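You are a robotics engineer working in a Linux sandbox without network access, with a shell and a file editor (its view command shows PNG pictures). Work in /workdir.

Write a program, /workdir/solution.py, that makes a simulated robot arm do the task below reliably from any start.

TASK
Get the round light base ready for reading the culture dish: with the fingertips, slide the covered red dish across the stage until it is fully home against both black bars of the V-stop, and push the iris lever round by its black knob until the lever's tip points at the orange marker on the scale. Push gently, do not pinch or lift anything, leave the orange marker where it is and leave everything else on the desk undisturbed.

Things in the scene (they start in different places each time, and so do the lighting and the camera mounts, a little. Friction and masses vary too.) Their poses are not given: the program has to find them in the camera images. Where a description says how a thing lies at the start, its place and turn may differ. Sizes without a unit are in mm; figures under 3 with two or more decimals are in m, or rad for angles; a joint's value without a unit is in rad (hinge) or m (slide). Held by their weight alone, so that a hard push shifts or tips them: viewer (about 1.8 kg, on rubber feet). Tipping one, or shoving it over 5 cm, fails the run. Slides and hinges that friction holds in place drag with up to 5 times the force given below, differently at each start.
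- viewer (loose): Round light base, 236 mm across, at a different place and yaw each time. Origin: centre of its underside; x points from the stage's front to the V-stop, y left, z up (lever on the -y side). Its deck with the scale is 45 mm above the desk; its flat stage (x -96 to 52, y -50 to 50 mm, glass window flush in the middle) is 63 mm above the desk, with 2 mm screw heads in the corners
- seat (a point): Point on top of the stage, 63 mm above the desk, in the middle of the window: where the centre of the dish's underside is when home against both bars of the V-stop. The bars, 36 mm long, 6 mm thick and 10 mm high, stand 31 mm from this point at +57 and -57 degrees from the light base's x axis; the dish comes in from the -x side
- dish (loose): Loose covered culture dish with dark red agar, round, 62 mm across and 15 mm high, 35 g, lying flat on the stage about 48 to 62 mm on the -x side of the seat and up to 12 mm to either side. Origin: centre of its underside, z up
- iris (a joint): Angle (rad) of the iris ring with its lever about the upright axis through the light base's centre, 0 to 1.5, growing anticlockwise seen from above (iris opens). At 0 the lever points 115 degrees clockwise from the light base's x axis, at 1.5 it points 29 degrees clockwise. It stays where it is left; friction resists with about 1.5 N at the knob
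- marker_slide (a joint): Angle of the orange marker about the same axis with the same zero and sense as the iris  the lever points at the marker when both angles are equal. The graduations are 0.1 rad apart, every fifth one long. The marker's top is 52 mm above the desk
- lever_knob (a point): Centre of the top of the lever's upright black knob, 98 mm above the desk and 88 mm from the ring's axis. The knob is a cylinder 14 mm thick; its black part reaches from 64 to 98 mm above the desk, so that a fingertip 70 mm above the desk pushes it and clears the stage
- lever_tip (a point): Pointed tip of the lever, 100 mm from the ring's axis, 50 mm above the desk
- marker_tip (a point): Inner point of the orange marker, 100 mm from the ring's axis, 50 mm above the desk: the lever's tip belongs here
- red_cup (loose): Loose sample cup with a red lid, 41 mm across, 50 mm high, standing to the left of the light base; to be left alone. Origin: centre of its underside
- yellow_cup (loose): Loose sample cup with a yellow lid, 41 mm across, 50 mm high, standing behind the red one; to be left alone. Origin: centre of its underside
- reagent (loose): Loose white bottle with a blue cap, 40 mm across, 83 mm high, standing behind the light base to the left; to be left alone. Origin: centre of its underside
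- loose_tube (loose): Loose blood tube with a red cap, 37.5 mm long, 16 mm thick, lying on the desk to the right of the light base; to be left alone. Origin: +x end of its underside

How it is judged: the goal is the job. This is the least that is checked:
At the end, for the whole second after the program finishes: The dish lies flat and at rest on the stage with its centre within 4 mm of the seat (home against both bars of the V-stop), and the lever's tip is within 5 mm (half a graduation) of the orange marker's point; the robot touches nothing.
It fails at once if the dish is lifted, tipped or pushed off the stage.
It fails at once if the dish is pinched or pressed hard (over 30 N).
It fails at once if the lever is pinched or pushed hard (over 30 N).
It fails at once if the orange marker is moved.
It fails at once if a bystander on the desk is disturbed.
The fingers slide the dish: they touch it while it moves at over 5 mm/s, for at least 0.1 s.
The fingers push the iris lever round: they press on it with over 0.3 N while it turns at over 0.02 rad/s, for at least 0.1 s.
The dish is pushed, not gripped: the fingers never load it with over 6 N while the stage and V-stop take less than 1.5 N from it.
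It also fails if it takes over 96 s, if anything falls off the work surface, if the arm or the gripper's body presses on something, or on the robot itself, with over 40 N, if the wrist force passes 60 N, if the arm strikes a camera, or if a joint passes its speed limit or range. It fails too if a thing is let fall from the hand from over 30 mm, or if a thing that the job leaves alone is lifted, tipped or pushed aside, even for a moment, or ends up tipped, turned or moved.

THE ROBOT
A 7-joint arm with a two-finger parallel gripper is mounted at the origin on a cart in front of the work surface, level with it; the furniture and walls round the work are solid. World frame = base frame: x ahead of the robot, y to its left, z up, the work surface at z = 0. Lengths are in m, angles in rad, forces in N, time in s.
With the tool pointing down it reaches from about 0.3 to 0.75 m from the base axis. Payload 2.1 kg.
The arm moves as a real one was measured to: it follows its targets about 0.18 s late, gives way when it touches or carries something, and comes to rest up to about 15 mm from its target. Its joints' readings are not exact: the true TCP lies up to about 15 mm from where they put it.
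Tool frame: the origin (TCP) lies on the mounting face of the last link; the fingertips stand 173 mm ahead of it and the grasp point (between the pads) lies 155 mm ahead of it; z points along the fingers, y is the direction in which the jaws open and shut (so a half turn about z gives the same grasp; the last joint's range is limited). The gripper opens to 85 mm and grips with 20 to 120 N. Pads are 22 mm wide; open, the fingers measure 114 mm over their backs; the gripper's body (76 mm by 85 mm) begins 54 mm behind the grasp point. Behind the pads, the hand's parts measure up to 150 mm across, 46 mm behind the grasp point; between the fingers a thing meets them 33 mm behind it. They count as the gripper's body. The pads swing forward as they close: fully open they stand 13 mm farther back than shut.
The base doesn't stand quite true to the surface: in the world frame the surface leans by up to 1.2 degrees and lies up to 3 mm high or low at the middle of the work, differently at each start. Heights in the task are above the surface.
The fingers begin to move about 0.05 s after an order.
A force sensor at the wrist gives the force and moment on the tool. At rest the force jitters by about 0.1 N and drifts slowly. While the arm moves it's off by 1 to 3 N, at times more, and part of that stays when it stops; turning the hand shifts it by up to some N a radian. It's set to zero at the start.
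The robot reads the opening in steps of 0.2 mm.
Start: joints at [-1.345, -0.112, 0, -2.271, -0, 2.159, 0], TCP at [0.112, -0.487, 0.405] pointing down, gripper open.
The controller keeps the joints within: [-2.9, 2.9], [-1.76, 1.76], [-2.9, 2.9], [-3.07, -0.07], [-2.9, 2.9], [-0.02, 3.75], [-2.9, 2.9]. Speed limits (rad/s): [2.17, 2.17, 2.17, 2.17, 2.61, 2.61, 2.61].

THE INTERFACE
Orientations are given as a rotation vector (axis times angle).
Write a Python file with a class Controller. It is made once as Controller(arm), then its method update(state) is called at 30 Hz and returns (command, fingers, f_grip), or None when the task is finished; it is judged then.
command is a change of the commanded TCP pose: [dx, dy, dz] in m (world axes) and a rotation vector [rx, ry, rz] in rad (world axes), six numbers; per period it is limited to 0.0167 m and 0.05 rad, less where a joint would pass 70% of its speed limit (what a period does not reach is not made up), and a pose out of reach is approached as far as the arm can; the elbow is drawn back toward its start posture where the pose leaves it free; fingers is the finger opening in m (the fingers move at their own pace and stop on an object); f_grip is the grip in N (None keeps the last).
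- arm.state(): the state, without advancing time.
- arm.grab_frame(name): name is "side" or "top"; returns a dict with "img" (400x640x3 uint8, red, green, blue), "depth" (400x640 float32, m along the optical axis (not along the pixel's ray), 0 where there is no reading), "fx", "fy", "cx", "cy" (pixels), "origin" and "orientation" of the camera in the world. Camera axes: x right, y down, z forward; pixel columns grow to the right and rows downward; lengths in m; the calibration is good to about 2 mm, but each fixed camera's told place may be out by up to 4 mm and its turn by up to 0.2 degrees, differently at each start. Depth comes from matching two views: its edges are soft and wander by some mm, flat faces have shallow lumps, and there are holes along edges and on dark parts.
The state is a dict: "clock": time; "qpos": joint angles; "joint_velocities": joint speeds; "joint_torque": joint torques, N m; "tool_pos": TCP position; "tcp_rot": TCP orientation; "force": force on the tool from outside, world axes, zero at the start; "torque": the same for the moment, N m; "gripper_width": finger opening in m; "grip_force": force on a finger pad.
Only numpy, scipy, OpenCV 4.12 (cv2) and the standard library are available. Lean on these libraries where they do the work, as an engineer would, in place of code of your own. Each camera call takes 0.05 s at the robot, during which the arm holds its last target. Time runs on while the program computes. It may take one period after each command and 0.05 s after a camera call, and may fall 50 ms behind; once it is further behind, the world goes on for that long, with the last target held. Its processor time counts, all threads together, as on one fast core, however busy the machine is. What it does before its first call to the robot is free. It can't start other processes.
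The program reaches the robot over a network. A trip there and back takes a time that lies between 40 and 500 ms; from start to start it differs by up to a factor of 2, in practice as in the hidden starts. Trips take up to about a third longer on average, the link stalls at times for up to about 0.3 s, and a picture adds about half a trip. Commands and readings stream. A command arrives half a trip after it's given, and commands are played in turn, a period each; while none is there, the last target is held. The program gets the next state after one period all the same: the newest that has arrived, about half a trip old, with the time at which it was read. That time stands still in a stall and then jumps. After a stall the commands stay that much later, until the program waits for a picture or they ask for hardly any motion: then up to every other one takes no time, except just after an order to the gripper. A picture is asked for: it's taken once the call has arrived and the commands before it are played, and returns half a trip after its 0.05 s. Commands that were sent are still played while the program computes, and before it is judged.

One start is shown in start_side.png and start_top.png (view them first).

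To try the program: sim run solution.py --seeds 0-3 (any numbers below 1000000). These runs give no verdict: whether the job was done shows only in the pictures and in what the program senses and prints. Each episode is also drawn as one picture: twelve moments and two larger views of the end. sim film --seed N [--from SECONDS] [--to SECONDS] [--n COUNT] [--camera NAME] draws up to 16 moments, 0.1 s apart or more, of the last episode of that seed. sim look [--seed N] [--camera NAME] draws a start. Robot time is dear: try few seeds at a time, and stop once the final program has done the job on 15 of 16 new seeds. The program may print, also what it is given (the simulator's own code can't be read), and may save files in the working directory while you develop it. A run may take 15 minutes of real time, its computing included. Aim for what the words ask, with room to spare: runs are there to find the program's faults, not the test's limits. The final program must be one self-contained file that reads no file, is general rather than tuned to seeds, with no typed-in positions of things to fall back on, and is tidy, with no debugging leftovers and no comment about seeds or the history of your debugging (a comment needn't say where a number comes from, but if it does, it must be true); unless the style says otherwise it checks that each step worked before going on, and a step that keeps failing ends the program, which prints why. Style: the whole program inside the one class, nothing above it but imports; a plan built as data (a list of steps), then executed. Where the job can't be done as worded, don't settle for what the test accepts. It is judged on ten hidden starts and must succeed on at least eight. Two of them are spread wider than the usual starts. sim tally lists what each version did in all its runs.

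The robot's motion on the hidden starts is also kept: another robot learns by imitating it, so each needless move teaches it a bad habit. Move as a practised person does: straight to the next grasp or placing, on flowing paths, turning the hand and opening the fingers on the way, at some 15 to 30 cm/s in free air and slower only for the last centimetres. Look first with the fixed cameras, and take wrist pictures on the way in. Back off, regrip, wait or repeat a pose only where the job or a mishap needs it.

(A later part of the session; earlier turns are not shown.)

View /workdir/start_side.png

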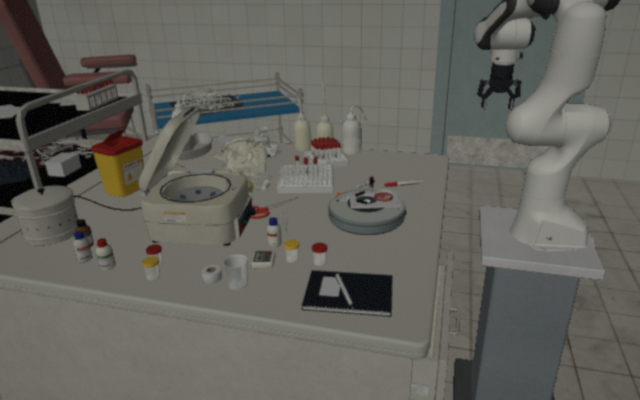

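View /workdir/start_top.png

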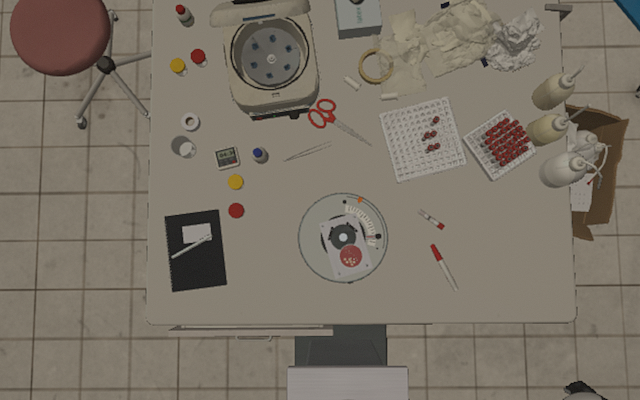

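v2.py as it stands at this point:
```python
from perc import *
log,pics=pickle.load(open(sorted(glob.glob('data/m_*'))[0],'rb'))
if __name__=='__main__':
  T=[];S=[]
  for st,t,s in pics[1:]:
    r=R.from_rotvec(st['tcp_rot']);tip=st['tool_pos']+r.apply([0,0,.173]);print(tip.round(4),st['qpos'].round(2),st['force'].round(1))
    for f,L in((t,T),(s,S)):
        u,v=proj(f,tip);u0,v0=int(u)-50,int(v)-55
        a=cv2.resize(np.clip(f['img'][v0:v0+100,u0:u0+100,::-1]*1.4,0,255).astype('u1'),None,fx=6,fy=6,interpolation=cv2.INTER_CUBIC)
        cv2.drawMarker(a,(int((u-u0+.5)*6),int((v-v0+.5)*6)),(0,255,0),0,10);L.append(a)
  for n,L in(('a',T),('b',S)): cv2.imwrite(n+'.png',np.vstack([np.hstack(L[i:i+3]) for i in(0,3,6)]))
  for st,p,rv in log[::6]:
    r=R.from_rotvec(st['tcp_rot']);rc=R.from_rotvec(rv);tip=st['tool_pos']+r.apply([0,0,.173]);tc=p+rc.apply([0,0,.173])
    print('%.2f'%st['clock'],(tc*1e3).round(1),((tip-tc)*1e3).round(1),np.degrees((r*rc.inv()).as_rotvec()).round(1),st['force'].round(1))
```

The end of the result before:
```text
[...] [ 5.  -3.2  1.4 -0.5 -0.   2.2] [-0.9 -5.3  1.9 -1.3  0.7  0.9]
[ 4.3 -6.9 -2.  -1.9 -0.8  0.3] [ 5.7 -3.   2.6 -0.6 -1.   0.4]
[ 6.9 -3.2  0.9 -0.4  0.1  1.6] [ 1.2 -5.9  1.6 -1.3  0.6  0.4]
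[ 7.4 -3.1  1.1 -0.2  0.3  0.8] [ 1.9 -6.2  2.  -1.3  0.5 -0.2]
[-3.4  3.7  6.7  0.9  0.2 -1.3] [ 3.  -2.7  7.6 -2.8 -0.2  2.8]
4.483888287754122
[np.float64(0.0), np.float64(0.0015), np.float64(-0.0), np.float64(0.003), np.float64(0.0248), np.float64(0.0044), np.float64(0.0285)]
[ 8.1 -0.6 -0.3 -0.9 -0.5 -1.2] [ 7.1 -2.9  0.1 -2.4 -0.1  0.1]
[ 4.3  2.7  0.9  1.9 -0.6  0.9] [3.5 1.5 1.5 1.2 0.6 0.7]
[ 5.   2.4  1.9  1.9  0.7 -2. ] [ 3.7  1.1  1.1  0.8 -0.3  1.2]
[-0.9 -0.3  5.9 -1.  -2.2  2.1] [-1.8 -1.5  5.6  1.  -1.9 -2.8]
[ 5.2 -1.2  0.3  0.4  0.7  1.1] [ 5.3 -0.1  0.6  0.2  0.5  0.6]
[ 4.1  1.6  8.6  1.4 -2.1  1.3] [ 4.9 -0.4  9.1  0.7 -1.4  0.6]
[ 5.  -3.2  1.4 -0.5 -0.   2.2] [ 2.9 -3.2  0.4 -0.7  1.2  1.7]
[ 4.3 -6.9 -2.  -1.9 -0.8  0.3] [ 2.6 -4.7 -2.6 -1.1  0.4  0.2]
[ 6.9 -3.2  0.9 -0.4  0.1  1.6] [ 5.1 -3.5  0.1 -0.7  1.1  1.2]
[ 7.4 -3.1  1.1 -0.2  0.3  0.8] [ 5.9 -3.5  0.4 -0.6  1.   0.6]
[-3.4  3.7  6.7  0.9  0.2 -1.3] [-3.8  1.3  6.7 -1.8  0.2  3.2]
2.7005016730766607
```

```bash
cd /workdir; cat > solution.py <<'E'
from collections import deque
from types import SimpleNamespace

import cv2
import numpy as np
from scipy.interpolate import PchipInterpolator
from scipy.spatial.transform import Rotation


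class Controller:
    """Slides the dish home and pushes the iris lever to the marker with the nearly shut fingers.

    The top camera measures the light base and all that is on it. The side camera measures how far
    the fingertips are from where the joints put them. Every round builds a list of steps for what
    is still undone, executes it and checks the result with the top camera.
    Positions are in the light base's frame unless they are called world positions.
    """

    # Light base (m, rad).
    DECK_RADIUS, DECK_HEIGHT, STAGE_HEIGHT = 0.115, 0.045, 0.063
    BAR_RADIUS, BAR_TOP, BAR_ANGLE = 0.034, 0.073, np.radians(57)
    DISH_RADIUS, AGAR_RADIUS, AGAR_HEIGHT = 0.031, 0.0285, 0.070
    LEVER_ZERO, LEVER_RANGE, LEVER_LENGTH = np.radians(-115), 1.5, 0.100
    KNOB_ORBIT, KNOB_RADIUS, KNOB_BOTTOM, KNOB_TOP = 0.088, 0.007, 0.064, 0.098
    MARKER_ORBIT, MARKER_RADIUS, MARKER_TOP = 0.108, 0.006, 0.052

    # Hand, in the tool frame. The narrow gap widens the pushing face and is too small to hold anything.
    FINGER_LENGTH, PAD_HALF_WIDTH, PAD_THICKNESS, PAD_LENGTH = 0.173, 0.011, 0.0075, 0.032
    GAP, GRIP = 0.006, 20.0
    ROUND_PARTS = ((0.008, 0.042, 0.0375), (-0.045, -0.012, 0.044))  # from z, to z, radius

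    # Motion (m, rad, s, N).
    PERIOD = 1 / 30
    FREE_SPEED, NEAR_SPEED, PUSH_SPEED, CREEP_SPEED = 0.28, 0.15, 0.045, 0.010
    ACCELERATION, TURN_RATE = 0.5, 1.1
    HOVER_HEIGHT, DISH_PUSH_HEIGHT, KNOB_PUSH_HEIGHT, CLEAR_HEIGHT = 0.094, 0.0705, 0.080, 0.130
    DISH_LEAN, LEVER_LEAN = np.radians(4), np.radians(25)
    SEATED_FORCE, FORCE_LIMIT = 2.5, 18.0

    # What counts as done, and how often to try.
    DISH_TOLERANCE, LEVER_TOLERANCE = 0.002, 0.0028
    ROUNDS, LAST_ROUND_START = 4, 68.0

    class Mishap(Exception):
        """A step did not have the effect it should have."""

    def __init__(self, arm):
        self.arm = arm
        self.state = None
        self.scene = None
        self.side_view = None       # the side camera's picture without the hand, and its offset
        self.hand_error = None      # world: fingertips by the joints minus fingertips by the cameras
        self.knob_play = {1: 0.0, -1: 0.0}  # per sense: angle by which the knob trails the fingers' estimate
        self.pushed = None          # sense of the last lever push and the angle it should have reached
        self.trip = 0.0
        self.aim = None             # world fingertip position wanted, in the joints' terms
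        self.attitude = None        # heading of the pushing face and the hand's lean (x, y)
        self.slack = np.zeros(3)    # how far the command must lead the aim to overcome joint friction
        self.sent = None            # commanded TCP position and rotation
        self.history = deque(maxlen=60)
        self.forces = deque(maxlen=45)
        self.routine = self.run()

    def update(self, state):
        self.state = state
        self.forces.append(np.array(state["force"]))
        command = next(self.routine, None)
        return None if command is None else (command, self.GAP, self.GRIP)

    # ------------------------------------------------------------------ plan

    def build_plan(self):
        """The steps, as (name, action, arguments), for whatever the last survey found undone."""
        scene, plan = self.scene, []
        sense = 1 if scene.marker > scene.lever else -1
        dish_undone, lever_undone = self.undone()
        bearing = np.clip(np.arctan2(-scene.dish[1], -scene.dish[0]), -0.45, 0.45)
        if dish_undone or self.hand_error is None:
            plan.append(("reach behind the dish", self.reach_dish, (bearing,)))
        if self.hand_error is None:
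            plan.append(("find the fingertips", self.find_hand, ()))
        if dish_undone:
            plan.append(("slide the dish home", self.slide_dish, (bearing,)))
        if lever_undone:
            plan.append(("push the lever round", self.push_lever, (sense, dish_undone)))
            plan.append(("set the lever on the marker", self.set_lever, (sense,)))
        return plan

    def undone(self):
        """Whether the dish, and whether the lever, still needs a push."""
        dish_off, lever_off = self.misses()
        return dish_off > self.DISH_TOLERANCE, lever_off > self.LEVER_TOLERANCE

    def misses(self):
        scene = self.scene
        return np.hypot(*scene.dish), abs(scene.marker - scene.lever) * self.LEVER_LENGTH

    def run(self):
        rotation = Rotation.from_rotvec(self.state["tcp_rot"])
        self.sent = np.array(self.state["tool_pos"]), rotation
        self.aim = self.tip_reading()
        face = rotation.apply([1, 0, 0])
        self.attitude = np.array([np.arctan2(face[1], face[0]), 0.0, 0.0])

        trouble = "the pushes fell short or went too far"
        for attempt in range(self.ROUNDS + 1):
            name = "survey the light base"
            try:
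                self.survey()
                report = "dish %.1f mm from the seat, lever %.1f mm from the marker" % tuple(
                    1000 * miss for miss in self.misses())
                if not any(self.undone()):
                    print("Done:", report)
                    return
                if attempt == self.ROUNDS or self.state["clock"] > self.LAST_ROUND_START:
                    trouble += "; " + report
                    break
                for name, action, arguments in self.build_plan():
                    yield from action(*arguments)
            except self.Mishap as mishap:
                trouble = f"could not {name}: {mishap}"
                print("Mishap:", trouble)
            if self.scene is not None:
                yield from self.withdraw()
        print("Giving up:", trouble)

    # ------------------------------------------------------------------ steps

    def survey(self):
        top = self.look("top")
        self.scene = self.measure_scene(top)
        self.learn_knob_play()
        if self.hand_error is None:
            self.side_view = self.register_side(self.look("side"))

    def reach_dish(self, bearing):
        """Sweep in to a point above and behind the dish, arriving in the direction of the push."""
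        start = self.waypoint_here(self.FREE_SPEED)
        bend = self.dish_waypoint(self.scene.dish, bearing, 0.075, self.CLEAR_HEIGHT, self.FREE_SPEED)
        hover = self.dish_waypoint(self.scene.dish, bearing, 0.026, self.HOVER_HEIGHT, self.NEAR_SPEED)
        yield from self.follow([(1 - u) ** 2 * start + 2 * u * (1 - u) * bend + u ** 2 * hover
                                for u in np.linspace(0, 1, 16)[1:]])
        yield from self.hold(0.25)

    def find_hand(self):
        frame = self.look("side")
        self.hand_error = self.measure_hand_error(frame)
        self.take_up_slack()
        yield from ()

    def slide_dish(self, bearing):
        """Glide down behind the dish and push it along the bearing until the V-stop pushes back."""
        dish, seat = self.scene.dish, np.zeros(2)
        low, reach = self.DISH_PUSH_HEIGHT, np.hypot(*self.scene.dish)
        route = [self.dish_waypoint(dish, bearing, 0.009, low + 0.002, self.PUSH_SPEED),
                 self.dish_waypoint(dish, bearing, 0.002, low, 0.6 * self.PUSH_SPEED)]
        if reach > 0.030:
            route += [self.dish_waypoint(seat, bearing, 0.020, low, self.PUSH_SPEED),
                      self.dish_waypoint(seat, bearing, 0.006, low, self.CREEP_SPEED)]
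        home = self.dish_waypoint(seat, bearing, 0.0, low, self.CREEP_SPEED)
        route.append(self.dish_waypoint(seat, bearing, -0.002, low, 0.6 * self.CREEP_SPEED))
        along = self.scene.axes @ self.polar(1.0, bearing, 0.0)

        def seated():
            forces = np.array(self.forces) @ along
            resistance = np.percentile(forces, 75) - forces[-3:].mean()
            to_go = (home[:3] - self.tip_reading()) @ along
            if to_go > 0.010 and resistance > 2.5 * self.SEATED_FORCE:
                raise self.Mishap("something blocks the way %.0f mm before the seat" % (1000 * to_go))
            return to_go < 0.010 and resistance > self.SEATED_FORCE

        if (yield from self.follow(route, until=seated)):
            return
        beyond = self.dish_waypoint(seat, bearing, -0.009, low, 0.3 * self.CREEP_SPEED)
        if not ((yield from self.follow([beyond], until=seated)) or (yield from self.hold(1.0, until=seated))):
            raise self.Mishap("the V-stop never pushed back")

    def push_lever(self, sense, from_dish):
        """Come in behind the knob and sweep it round to a little short of the marker."""
        scene = self.scene
        start, stop = scene.lever - 0.28 * sense, scene.marker - 0.05 * sense
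        if sense * (stop - scene.lever) < -0.03:
            stop = scene.lever - 0.03 * sense
        entry = self.lever_waypoint(start, sense, self.KNOB_PUSH_HEIGHT, 1.3 * self.PUSH_SPEED)
        route = [self.back_off()] if from_dish else []
        if from_dish and sense > 0 and scene.lever < 0.9:
            route.append(self.lever_waypoint(min(start - 0.25, -0.2), sense, self.KNOB_PUSH_HEIGHT + 0.006, self.NEAR_SPEED))
        else:
            above = self.lever_waypoint(start - 0.1 * sense, sense, self.CLEAR_HEIGHT, self.NEAR_SPEED)
            if from_dish:
                route.append(np.r_[route[0][:2], above[2], route[0][3:6], self.NEAR_SPEED])
            route.append(above)
        angles = np.linspace(start, stop, int(abs(stop - start) / 0.1) + 2)[1:]
        route += [entry] + [self.lever_waypoint(a, sense, self.KNOB_PUSH_HEIGHT, self.PUSH_SPEED) for a in angles]
        yield from self.follow(route)
        yield from self.hold(0.25, correct=False)

    def set_lever(self, sense):
        """See what is left with the fingers still behind the knob, and push on by just that much."""
        scene = self.scene
        top = self.look("top")
        expected = self.lever_by_fingers(sense)
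        if sense * (expected - scene.lever) > 0.06:
            seen = self.measure_lever(top, scene, expected, 0.16, sense)
            if seen is not None:
                self.knob_play[sense] += expected - seen
        self.take_up_slack()

        def arrived():
            return sense * (scene.marker - self.lever_by_fingers(sense)) < 0.008

        if not arrived():
            goal = self.lever_waypoint(scene.marker, sense, self.KNOB_PUSH_HEIGHT, 1.5 * self.CREEP_SPEED)
            yield from self.follow([goal])
            if not (yield from self.hold(3.0, until=arrived)):
                raise self.Mishap("the lever stays short of the marker")
        self.pushed = sense, self.lever_by_fingers(sense)

    def withdraw(self):
        """Leave whatever the fingers touch, rise and move aside so that the top camera sees the base."""
        scene = self.scene
        aside = self.waypoint_here(self.FREE_SPEED)
        aside[:3] = scene.origin + [-0.02, -0.18, self.CLEAR_HEIGHT + 0.03]
        if np.linalg.norm(aside[:3] - self.aim) < 0.03:
            return
        back = self.back_off()
        above = back.copy()
        above[:2] += 0.15 * (aside[:2] - back[:2])
        above[2], above[6] = max(back[2], scene.origin[2] + self.CLEAR_HEIGHT), self.FREE_SPEED
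        aside[3:6] = 0.5 * aside[3], *self.lean_toward_robot(aside[:3])
        yield from self.follow([back, above, aside], guarded=False)
        yield from self.hold(0.2, correct=False)

    # ------------------------------------------------------------------ waypoints
    # A waypoint is [x, y, z, heading, lean x, lean y, speed], with the fingertips' world position.

    @staticmethod
    def polar(radius, angle, height):
        return np.stack(np.broadcast_arrays(radius * np.cos(angle), radius * np.sin(angle), height), -1)

    @staticmethod
    def to_world(scene, points):
        return scene.origin + points @ scene.axes.T

    @staticmethod
    def hand_rotation(attitude):
        """The hand leaning as given, with the edge of its pushing face square to the heading."""
        heading, lean = attitude[0], attitude[1:]
        z = Rotation.from_rotvec([-lean[1], lean[0], 0]).apply([0, 0, -1])
        y = np.cross(z, [np.cos(heading), np.sin(heading), 0])
        y /= np.linalg.norm(y)
        return Rotation.from_matrix(np.column_stack([np.cross(y, z), y, z]))

    def lean_toward_robot(self, position):
        """A lean that shows the fingertips to the top camera, as far as the elbow can fold."""
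        distance = np.hypot(*position[:2])
        lean = np.clip((distance - 0.325) / 0.28, 0.0, self.LEVER_LEAN)
        return -lean * position[:2] / distance

    def waypoint_here(self, speed):
        return np.r_[self.aim, self.attitude, speed]

    def contact_waypoint(self, point, attitude, sense, speed):
        """The waypoint that puts the fingertips' front edge (rear edge for sense -1) on a point."""
        tip = self.to_world(self.scene, point) - self.hand_rotation(attitude).apply([sense * self.PAD_HALF_WIDTH, 0, 0])
        return np.r_[tip if self.hand_error is None else tip + self.hand_error, attitude, speed]

    def dish_waypoint(self, centre, bearing, clearance, height, speed):
        point = np.r_[centre, 0.0] + self.polar(-(self.DISH_RADIUS + clearance), bearing, height)
        heading = self.scene.yaw + bearing
        return self.contact_waypoint(point, np.r_[heading, self.polar(-self.DISH_LEAN, heading, 0)[:2]], 1, speed)

    def lever_waypoint(self, lever, sense, height, speed):
        """The waypoint at which the fingers touch the knob when the lever is at this angle."""
        angle = self.LEVER_ZERO + lever + self.knob_play[sense]
        point = self.polar(self.KNOB_ORBIT, angle, height) + self.polar(-sense * self.KNOB_RADIUS, angle + np.pi / 2, 0)
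        heading = self.scene.yaw + angle + np.pi / 2
        if sense > 0:
            lean = self.lean_toward_robot(self.to_world(self.scene, point))
        else:
            lean = self.polar(self.DISH_LEAN, heading, 0)[:2]
        return self.contact_waypoint(point, np.r_[heading, lean], sense, speed)

    def back_off(self):
        """A waypoint straight back from the last push, so that the fingers unload before they rise."""
        waypoint = self.waypoint_here(self.NEAR_SPEED)
        sense = self.pushed[0] if self.pushed else 1
        waypoint[:3] += self.polar(-0.022 * sense, self.attitude[0], 0.008)
        return waypoint

    def lever_by_fingers(self, sense):
        """The lever angle that goes with the fingertips' present place, if they touch the knob."""
        scene = self.scene
        edge = self.tip_reading(sense * self.PAD_HALF_WIDTH) - self.hand_error
        x, y, _ = (edge - scene.origin) @ scene.axes
        return np.arctan2(y, x) + sense * self.KNOB_RADIUS / self.KNOB_ORBIT - self.LEVER_ZERO - self.knob_play[sense]

    def learn_knob_play(self):
        if self.pushed:
            sense, expected = self.pushed
            self.knob_play[sense] += np.clip(expected - self.scene.lever, -0.1, 0.1)
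            self.pushed = None

    # ------------------------------------------------------------------ motion

    def tip_reading(self, across=0.0):
        rotation = Rotation.from_rotvec(self.state["tcp_rot"])
        return self.state["tool_pos"] + rotation.apply([across, 0, self.FINGER_LENGTH])

    def follow(self, route, until=None, guarded=True):
        """Move along a smooth curve through the waypoints. Returns True if `until` ended the move."""
        knots = np.array([self.waypoint_here(route[0][6])] + list(route))
        chords = np.linalg.norm(np.diff(knots[:, :3], axis=0), axis=1) + 1e-5
        marks = np.r_[0, np.cumsum(chords)]
        curve = PchipInterpolator(marks, knots)
        places = np.linspace(0, marks[-1], 300)
        points = curve(places)
        steps = np.linalg.norm(np.diff(points[:, :3], axis=0), axis=1) + 1e-9
        turning = np.linalg.norm(np.gradient(points[:, 3:6], places, axis=0), axis=1) + 1e-9
        speeds = np.minimum(points[:, 6], self.TURN_RATE / turning)
        speeds[[0, -1]] = 0
        travelled = np.r_[0, np.cumsum(steps)]
        apart = np.abs(travelled[:, None] - travelled)
        speeds = np.sqrt((speeds ** 2 + 2 * self.ACCELERATION * apart).min(axis=1))
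        times = np.r_[0, np.cumsum(2 * steps / (speeds[1:] + speeds[:-1]))]
        ticks = np.arange(self.PERIOD, times[-1] + self.PERIOD, self.PERIOD)
        for point in curve(np.interp(ticks, times, places)):
            if until and until():
                return True
            if guarded:
                self.check_force()
            self.aim, self.attitude = point[:3], point[3:6]
            yield self.command(True)
        return False

    def hold(self, seconds, until=None, correct=True):
        for _ in range(round(seconds / self.PERIOD)):
            if until and until():
                return True
            if correct:
                self.check_force()
            yield self.command(correct)
        return False

    def check_force(self):
        force = np.linalg.norm(self.state["force"])
        if force > self.FORCE_LIMIT:
            raise self.Mishap("the hand met %.0f N" % force)

    def command(self, correct):
        if correct:
            self.observe_slack()
        self.history.append(np.r_[self.aim, self.aim + self.slack])
        rotation = self.hand_rotation(self.attitude)
        position = self.aim + self.slack - rotation.apply([0, 0, self.FINGER_LENGTH])
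        change = np.r_[position - self.sent[0], (rotation * self.sent[1].inv()).as_rotvec()]
        self.sent = position, rotation
        return change

    def observe_slack(self):
        """In slow moves, compare the reading with the command that it answers.

        The delay is known only roughly, so of the commands sent about one trip ago
        the one whose aim lies nearest to the reading is taken.
        """
        newest, oldest = (round((self.trip + lag) / self.PERIOD) for lag in (0.1, 0.55))
        if len(self.history) <= newest:
            return
        window = np.array(self.history)[::-1][newest:oldest]
        if np.linalg.norm(window[0, :3] - window[-1, :3]) > 0.07 * len(window) * self.PERIOD:
            return
        tip = self.tip_reading()
        answered = window[np.linalg.norm(window[:, :3] - tip, axis=1).argmin()]
        self.slack = np.clip(self.slack + 0.08 * (answered[3:] - tip - self.slack), -0.02, 0.02)

    def take_up_slack(self):
        """With the arm at rest, go on from where the fingertips are; the command stays as it is."""
        tip = self.tip_reading()
        self.slack, self.aim = self.slack + self.aim - tip, tip
        self.history.clear()

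    # ------------------------------------------------------------------ cameras

    def look(self, name):
        before = self.arm.state()["clock"]
        frame = dict(self.arm.grab_frame(name))
        self.state = self.arm.state()
        trip = np.clip((self.state["clock"] - before - 0.05) / 1.5, 0.04, 0.55)
        self.trip = trip if self.scene is None or not self.trip else 0.5 * (self.trip + trip)
        frame["axes"] = Rotation.from_rotvec(frame["orientation"]).as_matrix()
        frame["img"] = frame["img"].astype(np.float32)
        frame["dark"] = -frame["img"].max(axis=2)
        return frame

    @staticmethod
    def project(frame, points):
        local = (points - frame["origin"]) @ frame["axes"]
        return local[..., :2] / local[..., 2:] * [frame["fx"], frame["fy"]] + [frame["cx"], frame["cy"]]

    @staticmethod
    def cloud(frame):
        """World points for all pixels; NaN where there is no depth."""
        depth = np.where(frame["depth"] > 0, frame["depth"], np.nan)
        rows, columns = np.indices(depth.shape)
        local = np.dstack([(columns - frame["cx"]) / frame["fx"] * depth, (rows - frame["cy"]) / frame["fy"] * depth, depth])
        return local @ frame["axes"].T + frame["origin"]

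    @staticmethod
    def sample(image, pixels):
        return cv2.remap(image, pixels.astype(np.float32), None, cv2.INTER_CUBIC, borderMode=cv2.BORDER_REPLICATE)

    def cylinder(self, radius, *heights):
        return np.vstack([self.polar(radius, np.linspace(0, 2 * np.pi, 48, endpoint=False), h) for h in heights])

    def match_outline(self, frame, image, shape, place, guess, span, keep=None):
        """Find where a convex shape stands out most from its surroundings in a one-channel image.

        `place` turns rows of parameters into world positions, round which the points of `shape` lie;
        `keep` picks outline points by their outward normals. Returns the parameters and the contrast.
        """
        best = np.array(guess, float)
        for count in (41, 11, 11):
            centre = place(best[None])[0]
            hull = cv2.convexHull((self.project(frame, centre + shape) - self.project(frame, centre)).astype(np.float32))[:, 0]
            hull = np.vstack([hull, hull[:1]])
            marks = np.r_[0, np.cumsum(np.linalg.norm(np.diff(hull, axis=0), axis=1))]
            outline = np.column_stack([np.interp(np.linspace(0, marks[-1], 60, endpoint=False), marks, c) for c in hull.T])
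            normals = (np.roll(outline, -1, 0) - np.roll(outline, 1, 0))[:, ::-1] * [1, -1]
            normals /= np.linalg.norm(normals, axis=1, keepdims=True)
            if keep:
                outline, normals = outline[keep(normals)], normals[keep(normals)]
            grid = np.meshgrid(*[np.linspace(-span, span, count)] * len(best))
            candidates = best + np.column_stack([g.ravel() for g in grid])
            pixels = self.project(frame, place(candidates))[:, None] + outline
            contrast = self.sample(image, pixels - 0.8 * normals) - self.sample(image, pixels + 0.8 * normals)
            scores = (np.sign(contrast) * np.sqrt(np.abs(contrast))).mean(axis=1)
            best, span = candidates[scores.argmax()], 2 * span / (count - 1)
        return best, np.percentile(contrast[scores.argmax()], 30)

    def desk_plane(self, cloud):
        """Coefficients of the desk's height z = a x + b y + c within the arm's reach."""
        points = cloud[::2, ::2].reshape(-1, 3)
        points = points[(np.abs(points[:, 2]) < 0.025) & (np.abs(points[:, 0] - 0.55) < 0.25) & (np.abs(points[:, 1]) < 0.45)]
        if len(points) < 500:
            raise self.Mishap("the desk is not in view")
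        terms, near = np.c_[points[:, :2], np.ones(len(points))], slice(None)
        for limit in (0.015, 0.010, 0.006, 0.005, 0.005):
            plane = np.linalg.lstsq(terms[near], points[near, 2], rcond=None)[0]
            near = np.abs(terms @ plane - points[:, 2]) < limit
        return plane

    def find_base(self, top):
        """A first, rough frame: on the desk, under the largest free-standing disc of the deck's height."""
        cloud = self.cloud(top)
        plane = self.desk_plane(cloud)
        height = cloud[..., 2] - cloud[..., :2] @ plane[:2] - plane[2]
        radius = self.DECK_RADIUS * top["fx"] / (top["origin"][2] - self.DECK_HEIGHT)
        distance = np.hypot(*(np.indices((2 * int(1.3 * radius) + 1,) * 2) - int(1.3 * radius))) / radius
        inside, around = distance < 0.95, (distance > 1.1) & (distance < 1.3)
        score = (cv2.filter2D(((height > 0.035) & (height < 0.085)).astype(np.float32), -1, inside / inside.sum())
                 - cv2.filter2D((height > 0.02).astype(np.float32), -1, around / around.sum()))
        score[~((np.hypot(cloud[..., 0], cloud[..., 1]) < 0.8) & (cloud[..., 0] > 0.25))] = 0
        if score.max() < 0.55:
            raise self.Mishap("the light base is not in view")
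        x, y, _ = cloud[np.unravel_index(score.argmax(), score.shape)]
        axes = Rotation.from_rotvec([plane[1], -plane[0], 0]).as_matrix()
        return SimpleNamespace(origin=np.array([x, y, plane @ [x, y, 1]]), axes=axes, yaw=0.0)

    def measure_scene(self, top):
        """The base's frame, the dish's place in it and the angles of lever and marker."""
        known = self.scene or self.find_base(top)
        scene = SimpleNamespace(origin=known.origin, axes=known.axes, yaw=known.yaw)
        red, green, blue = np.moveaxis(top["img"], 2, 0)

        def at_height(height):
            return lambda xy: self.to_world(scene, np.c_[xy, np.full(len(xy), height)])

        centre, contrast = self.match_outline(top, -top["dark"], self.cylinder(self.DECK_RADIUS, 0) @ scene.axes.T,
                                              at_height(self.DECK_HEIGHT), [0, 0], 0.02)
        if contrast < 5:
            raise self.Mishap("the rim of the light base is not clear")
        scene.origin = at_height(0.0)(centre[None])[0]

        turns = np.radians(np.arange(-90, 90, 0.5) if self.scene is None else np.arange(-10, 10, 0.5))
        bars = (turns[:, None] + [-self.BAR_ANGLE, self.BAR_ANGLE]).repeat(13, axis=1)
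        lengthwise = self.polar(np.tile(np.linspace(-0.017, 0.017, 13), 2), bars + np.pi / 2, 0)
        on, beside = (self.sample(top["dark"], self.project(top, self.to_world(scene, self.polar(r, bars, self.BAR_TOP) + lengthwise)))
                      for r in (self.BAR_RADIUS, self.BAR_RADIUS + 0.007))
        turn = turns[(on - beside).mean(axis=1).argmax()]
        scene.yaw += turn
        scene.axes = scene.axes @ Rotation.from_rotvec([0, 0, turn]).as_matrix()

        scene.dish, contrast = self.match_outline(top, red - 0.5 * (green + blue), self.cylinder(self.AGAR_RADIUS, 0),
                                                  at_height(self.AGAR_HEIGHT), [-0.035, 0], 0.05)
        if contrast < 8:
            raise self.Mishap("the dish is not in view")

        (scene.marker,), contrast = self.match_outline(
            top, red - blue, self.cylinder(self.MARKER_RADIUS, 0),
            lambda a: self.to_world(scene, self.polar(self.MARKER_ORBIT, self.LEVER_ZERO + a[:, 0], self.MARKER_TOP)),
            [self.LEVER_RANGE / 2], self.LEVER_RANGE / 2)
        if contrast < 8:
            raise self.Mishap("the orange marker is not in view")

        scene.lever = self.measure_lever(top, scene, self.LEVER_RANGE / 2, self.LEVER_RANGE / 2)
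        if scene.lever is None:
            raise self.Mishap("the lever's knob is not in view")
        return scene

    def knob_shape(self, scene):
        return self.cylinder(self.KNOB_RADIUS, self.KNOB_BOTTOM, self.KNOB_TOP) @ scene.axes.T

    def knob_foot(self, scene, lever):
        return self.to_world(scene, self.polar(self.KNOB_ORBIT, self.LEVER_ZERO + lever, 0.0))

    def measure_lever(self, top, scene, guess, span, sense=0):
        """The lever's angle, or None. With a sense, only the knob's side away from the fingers is used."""
        ends = self.project(top, self.knob_foot(scene, guess + np.array([-0.01, 0.01])))
        ahead = sense * (ends[1] - ends[0]) / np.linalg.norm(ends[1] - ends[0])
        (lever,), contrast = self.match_outline(top, top["dark"], self.knob_shape(scene), lambda a: self.knob_foot(scene, a[:, 0]),
                                                [guess], span, (lambda normals: normals @ ahead > 0.1) if sense else None)
        return lever if contrast > 20 else None

    def register_side(self, side):
        """The side camera's picture and the offset of its world from the top camera's, by the knob and the desk."""
        scene = self.scene
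        foot = self.knob_foot(scene, scene.lever)
        across = side["axes"][:, :2].T
        shift, contrast = self.match_outline(side, side["dark"], self.knob_shape(scene), lambda s: foot + s @ across, [0, 0], 0.02)
        if contrast < 15:
            raise self.Mishap("the side camera does not see the knob")
        offset = shift @ across
        ray = foot + [0, 0, self.KNOB_PUSH_HEIGHT] - side["origin"]
        rise = self.desk_plane(self.cloud(side)) @ np.r_[scene.origin[:2], 1] - scene.origin[2]
        return side, offset + ray * (rise - offset[2]) / ray[2]

    def measure_hand_error(self, frame):
        """The fingertips' outline gives the direction from the side camera, the hand's round parts the distance."""
        empty, offset = self.side_view
        rotation = Rotation.from_rotvec(self.state["tcp_rot"])
        tip = self.tip_reading() + offset
        half = self.PAD_THICKNESS + self.state["gripper_width"] / 2
        pads = rotation.apply([[x, y, z] for x in (-self.PAD_HALF_WIDTH, self.PAD_HALF_WIDTH)
                               for y in (-half, half) for z in (-self.PAD_LENGTH, 0)])
        across = frame["axes"][:, :2].T
        dimming = 100 * (1 - (frame["dark"] - 5) / (empty["dark"] - 5))
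        shift, contrast = self.match_outline(frame, dimming, pads, lambda s: tip + s @ across, [0, 0], 0.03,
                                             lambda normals: normals[:, 1] > -0.4)
        if contrast < 10:
            raise self.Mishap("the fingertips are not in view")
        tip = tip + shift @ across

        ray = (tip - frame["origin"]) / np.linalg.norm(tip - frame["origin"])
        inward = rotation.inv().apply(ray)[:2]
        slant = np.linalg.norm(inward)
        inward /= slant
        points = self.cloud(frame).reshape(-1, 3)
        points = points[np.linalg.norm(points - self.state["tool_pos"], axis=1) < 0.12]
        for _ in range(2):
            local = (points - tip) @ rotation.as_matrix() + [0, 0, self.FINGER_LENGTH]
            depth, aside = local[:, :2] @ inward, local[:, :2] @ [-inward[1], inward[0]]
            gaps = []
            for low, high, radius in self.ROUND_PARTS:
                on = (local[:, 2] > low) & (local[:, 2] < high) & (np.abs(aside) < radius / 2) & (np.abs(depth + radius) < 0.03)
                gaps.extend(depth[on] + np.sqrt(radius ** 2 - aside[on] ** 2))
            if len(gaps) < 30:
                raise self.Mishap("there is no depth on the hand")
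            tip = tip + ray * np.median(gaps) / slant
        return self.tip_reading() - (tip - offset)
E
cat > off.py <<'E'
from v2 import *
import time
from solution import Controller
np.set_printoptions(linewidth=200,suppress=True,precision=1)
class Arm:
    def state(s):return s.st
    def grab_frame(s,n):return s.f[n]
def mk(st,t,s):
    a=Arm();a.st=st;a.f=dict(top=t,side=s);c=Controller(a);c.state=st;return a,c
class C2(Controller):
    def match_outline(s,*a,**k):
        r=super().match_outline(*a,**k);s.con.append(round(float(r[1])));return r
Controller=C2
def draw(c,f,items,centre,n=50,k=6):
    f=dict(f);f['axes']=R.from_rotvec(f['orientation']).as_matrix()
    u,v=c.project(f,centre).astype(int);u0,v0=u-n,v-n
    a=cv2.resize(np.clip(f['img'][v0:v0+2*n,u0:u0+2*n,::-1]*1.4,0,255).astype('u1'),None,fx=k,fy=k,interpolation=cv2.INTER_CUBIC)
    for P in items:
        h=cv2.convexHull(((c.project(f,P)-[u0,v0]+.5)*k-.5).astype('f4'));cv2.polylines(a,[(h*16).astype('i4')],True,(0,255,0),1,cv2.LINE_AA,4)
    return a
def items(c):
    s=c.scene;W=lambda p:c.to_world(s,p)
    return [W(c.cylinder(c.DECK_RADIUS,.045)),W(c.cylinder(c.AGAR_RADIUS,.07)+np.r_[s.dish,0]),c.knob_foot(s,s.lever)+c.knob_shape(s),W(c.cylinder(.006,0)+c.polar(.108,c.LEVER_ZERO+s.marker,.052)),W(np.array([[x,y,.063] for x in(-.096,.052) for y in(-.05,.05)]))]
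def pads(c,st):
    r=R.from_rotvec(st['tcp_rot']);h=.0075+st['gripper_width']/2
    return st['tool_pos']+r.apply([[x,y,z] for x in(-.011,.011) for y in(-h,h) for z in(.141,.173)])-c.hand_error
if __name__=='__main__':
  T=[];S=[]
  for st,fr in D:
    for t in (fr[0],fr[2]):
        a,c=mk(st,t,fr[1]);c.con=[];t0=time.process_time();c.survey();s=c.scene
        top=c.look('top')
        print(s.origin*1e3,'yaw %.1f'%np.degrees(s.yaw),s.dish*1e3,'lever %.3f marker %.3f'%(s.lever,s.marker),'half %.3f %.3f'%tuple(c.measure_lever(top,s,s.lever+.05,.16,k) for k in(1,-1)),c.side_view[1]*1e3,c.con,'%.2f'%(time.process_time()-t0))
    T.append(draw(c,t,items(c),s.origin+[0,0,.05]));S.append(draw(c,fr[1],[p+c.side_view[1] for p in items(c)],s.origin+[0,0,.05]))
  cv2.imwrite('a.png',np.vstack([np.hstack(T[:3]),np.hstack(T[3:]),np.hstack(S[:3])]))
  a,c=mk(*pics[0]);c.con=[];c.survey();T=[];S=[]
  for st,t,s in pics[1:]:
    a.st=st;a.f=dict(top=t,side=s);c.con=[];c.hand_error=c.measure_hand_error(c.look('side'));print(c.hand_error*1e3,c.con)
    P=pads(c,st);T.append(draw(c,t,[P,P[1::2]],P.mean(0),20,9));S.append(draw(c,s,[P+c.side_view[1]],P.mean(0),20,9))
  cv2.imwrite('b.png',np.vstack([np.hstack(L[i:i+5]) for i in(0,4) for L in(T,S)]))
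E
python3 off.py
```

View /workdir/a.png

View /workdir/b.png

```text
[521.9  16.9   1.9] yaw 18.0 [-57.3  -2.1] lever 0.301 marker 0.816 half 0.291 0.314 [ 0.4 -2.8  1.9] [29, 65, 111, 104, 58, 114, 112] 0.10
[521.9  16.8   1.8] yaw 18.0 [-57.4  -2. ] lever 0.301 marker 0.816 half 0.292 0.313 [ 0.3 -2.8  1.9] [27, 65, 111, 102, 58, 112, 114] 0.10
[552.9  64.3  -3.1] yaw 3.5 [-60.7  -1.5] lever 0.380 marker 0.867 half 0.374 0.389 [-2.5  8.3  7. ] [50, 56, 118, 103, 56, 112, 102] 0.11
[552.8  64.3  -2.9] yaw 3.0 [-60.5  -2. ] lever 0.389 marker 0.876 half 0.383 0.398 [-2.4  8.4  6.8] [49, 56, 117, 104, 57, 111, 105] 0.09
[543.4   1.6  -0.3] yaw -16.5 [-53.3   5.2] lever 0.179 marker 1.195 half 0.167 0.195 [ 3.4  2.5 -8. ] [31, 66, 136, 96, 49, 126, 93] 0.09
[543.4   1.5  -0.7] yaw -16.5 [-53.3   5.3] lever 0.177 marker 1.195 half 0.168 0.196 [ 3.5  2.6 -7.6] [31, 67, 137, 95, 49, 121, 91] 0.09
[503.8 -67.1   6.3] yaw -19.5 [-49.9   9.5] lever 0.295 marker 1.359 half 0.283 0.313 [-5.4  9.6 -8.2] [21, 58, 112, 86, 53, 119, 97] 0.10
[503.8 -67.2   6.1] yaw -19.5 [-50.    9.5] lever 0.295 marker 1.359 half 0.283 0.313 [-5.3  9.7 -7.9] [21, 58, 114, 88, 53, 119, 101] 0.09
[522.6  15.6  -1.5] yaw -9.0 [-60.7  -2.9] lever 0.082 marker 1.407 half 0.076 0.091 [-0.1  3.  -2.3] [49, 75, 110, 99, 60, 101, 110] 0.10
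[522.6  15.7  -1.1] yaw -9.0 [-60.7  -2.9] lever 0.082 marker 1.407 half 0.077 0.091 [-0.   2.5 -2.7] [49, 75, 111, 99, 60, 97, 111] 0.10
[488.3 155.8   2.9] yaw -17.0 [-53.4  -2.8] lever 0.444 marker 1.128 half 0.434 0.452 [ 5.  -5.3 -0.7] [47, 65, 110, 98, 51, 89, 108] 0.10
[488.3 155.8   3.2] yaw -17.0 [-53.4  -2.9] lever 0.444 marker 1.127 half 0.434 0.453 [ 5.  -5.2 -0.9] [46, 65, 110, 95, 50, 91, 104] 0.10
[ 1.5  1.  -2.4] [31]
[ 1.1 -0.5 -2.7] [24]
Traceback (most recent call last):
  File "/workdir/off.py", line 38, in <module>
    a.st=st;a.f=dict(top=t,side=s);c.con=[];c.hand_error=c.measure_hand_error(c.look('side'));print(c.hand_error*1e3,c.con)
                                                         ~~~~~~~~~~~~~~~~~~~~^^^^^^^^^^^^^^^^
  File "/workdir/solution.py", line 550, in measure_hand_error
    raise self.Mishap("the fingertips are not in view")
solution.Controller.Mishap: the fingertips are not in view
```

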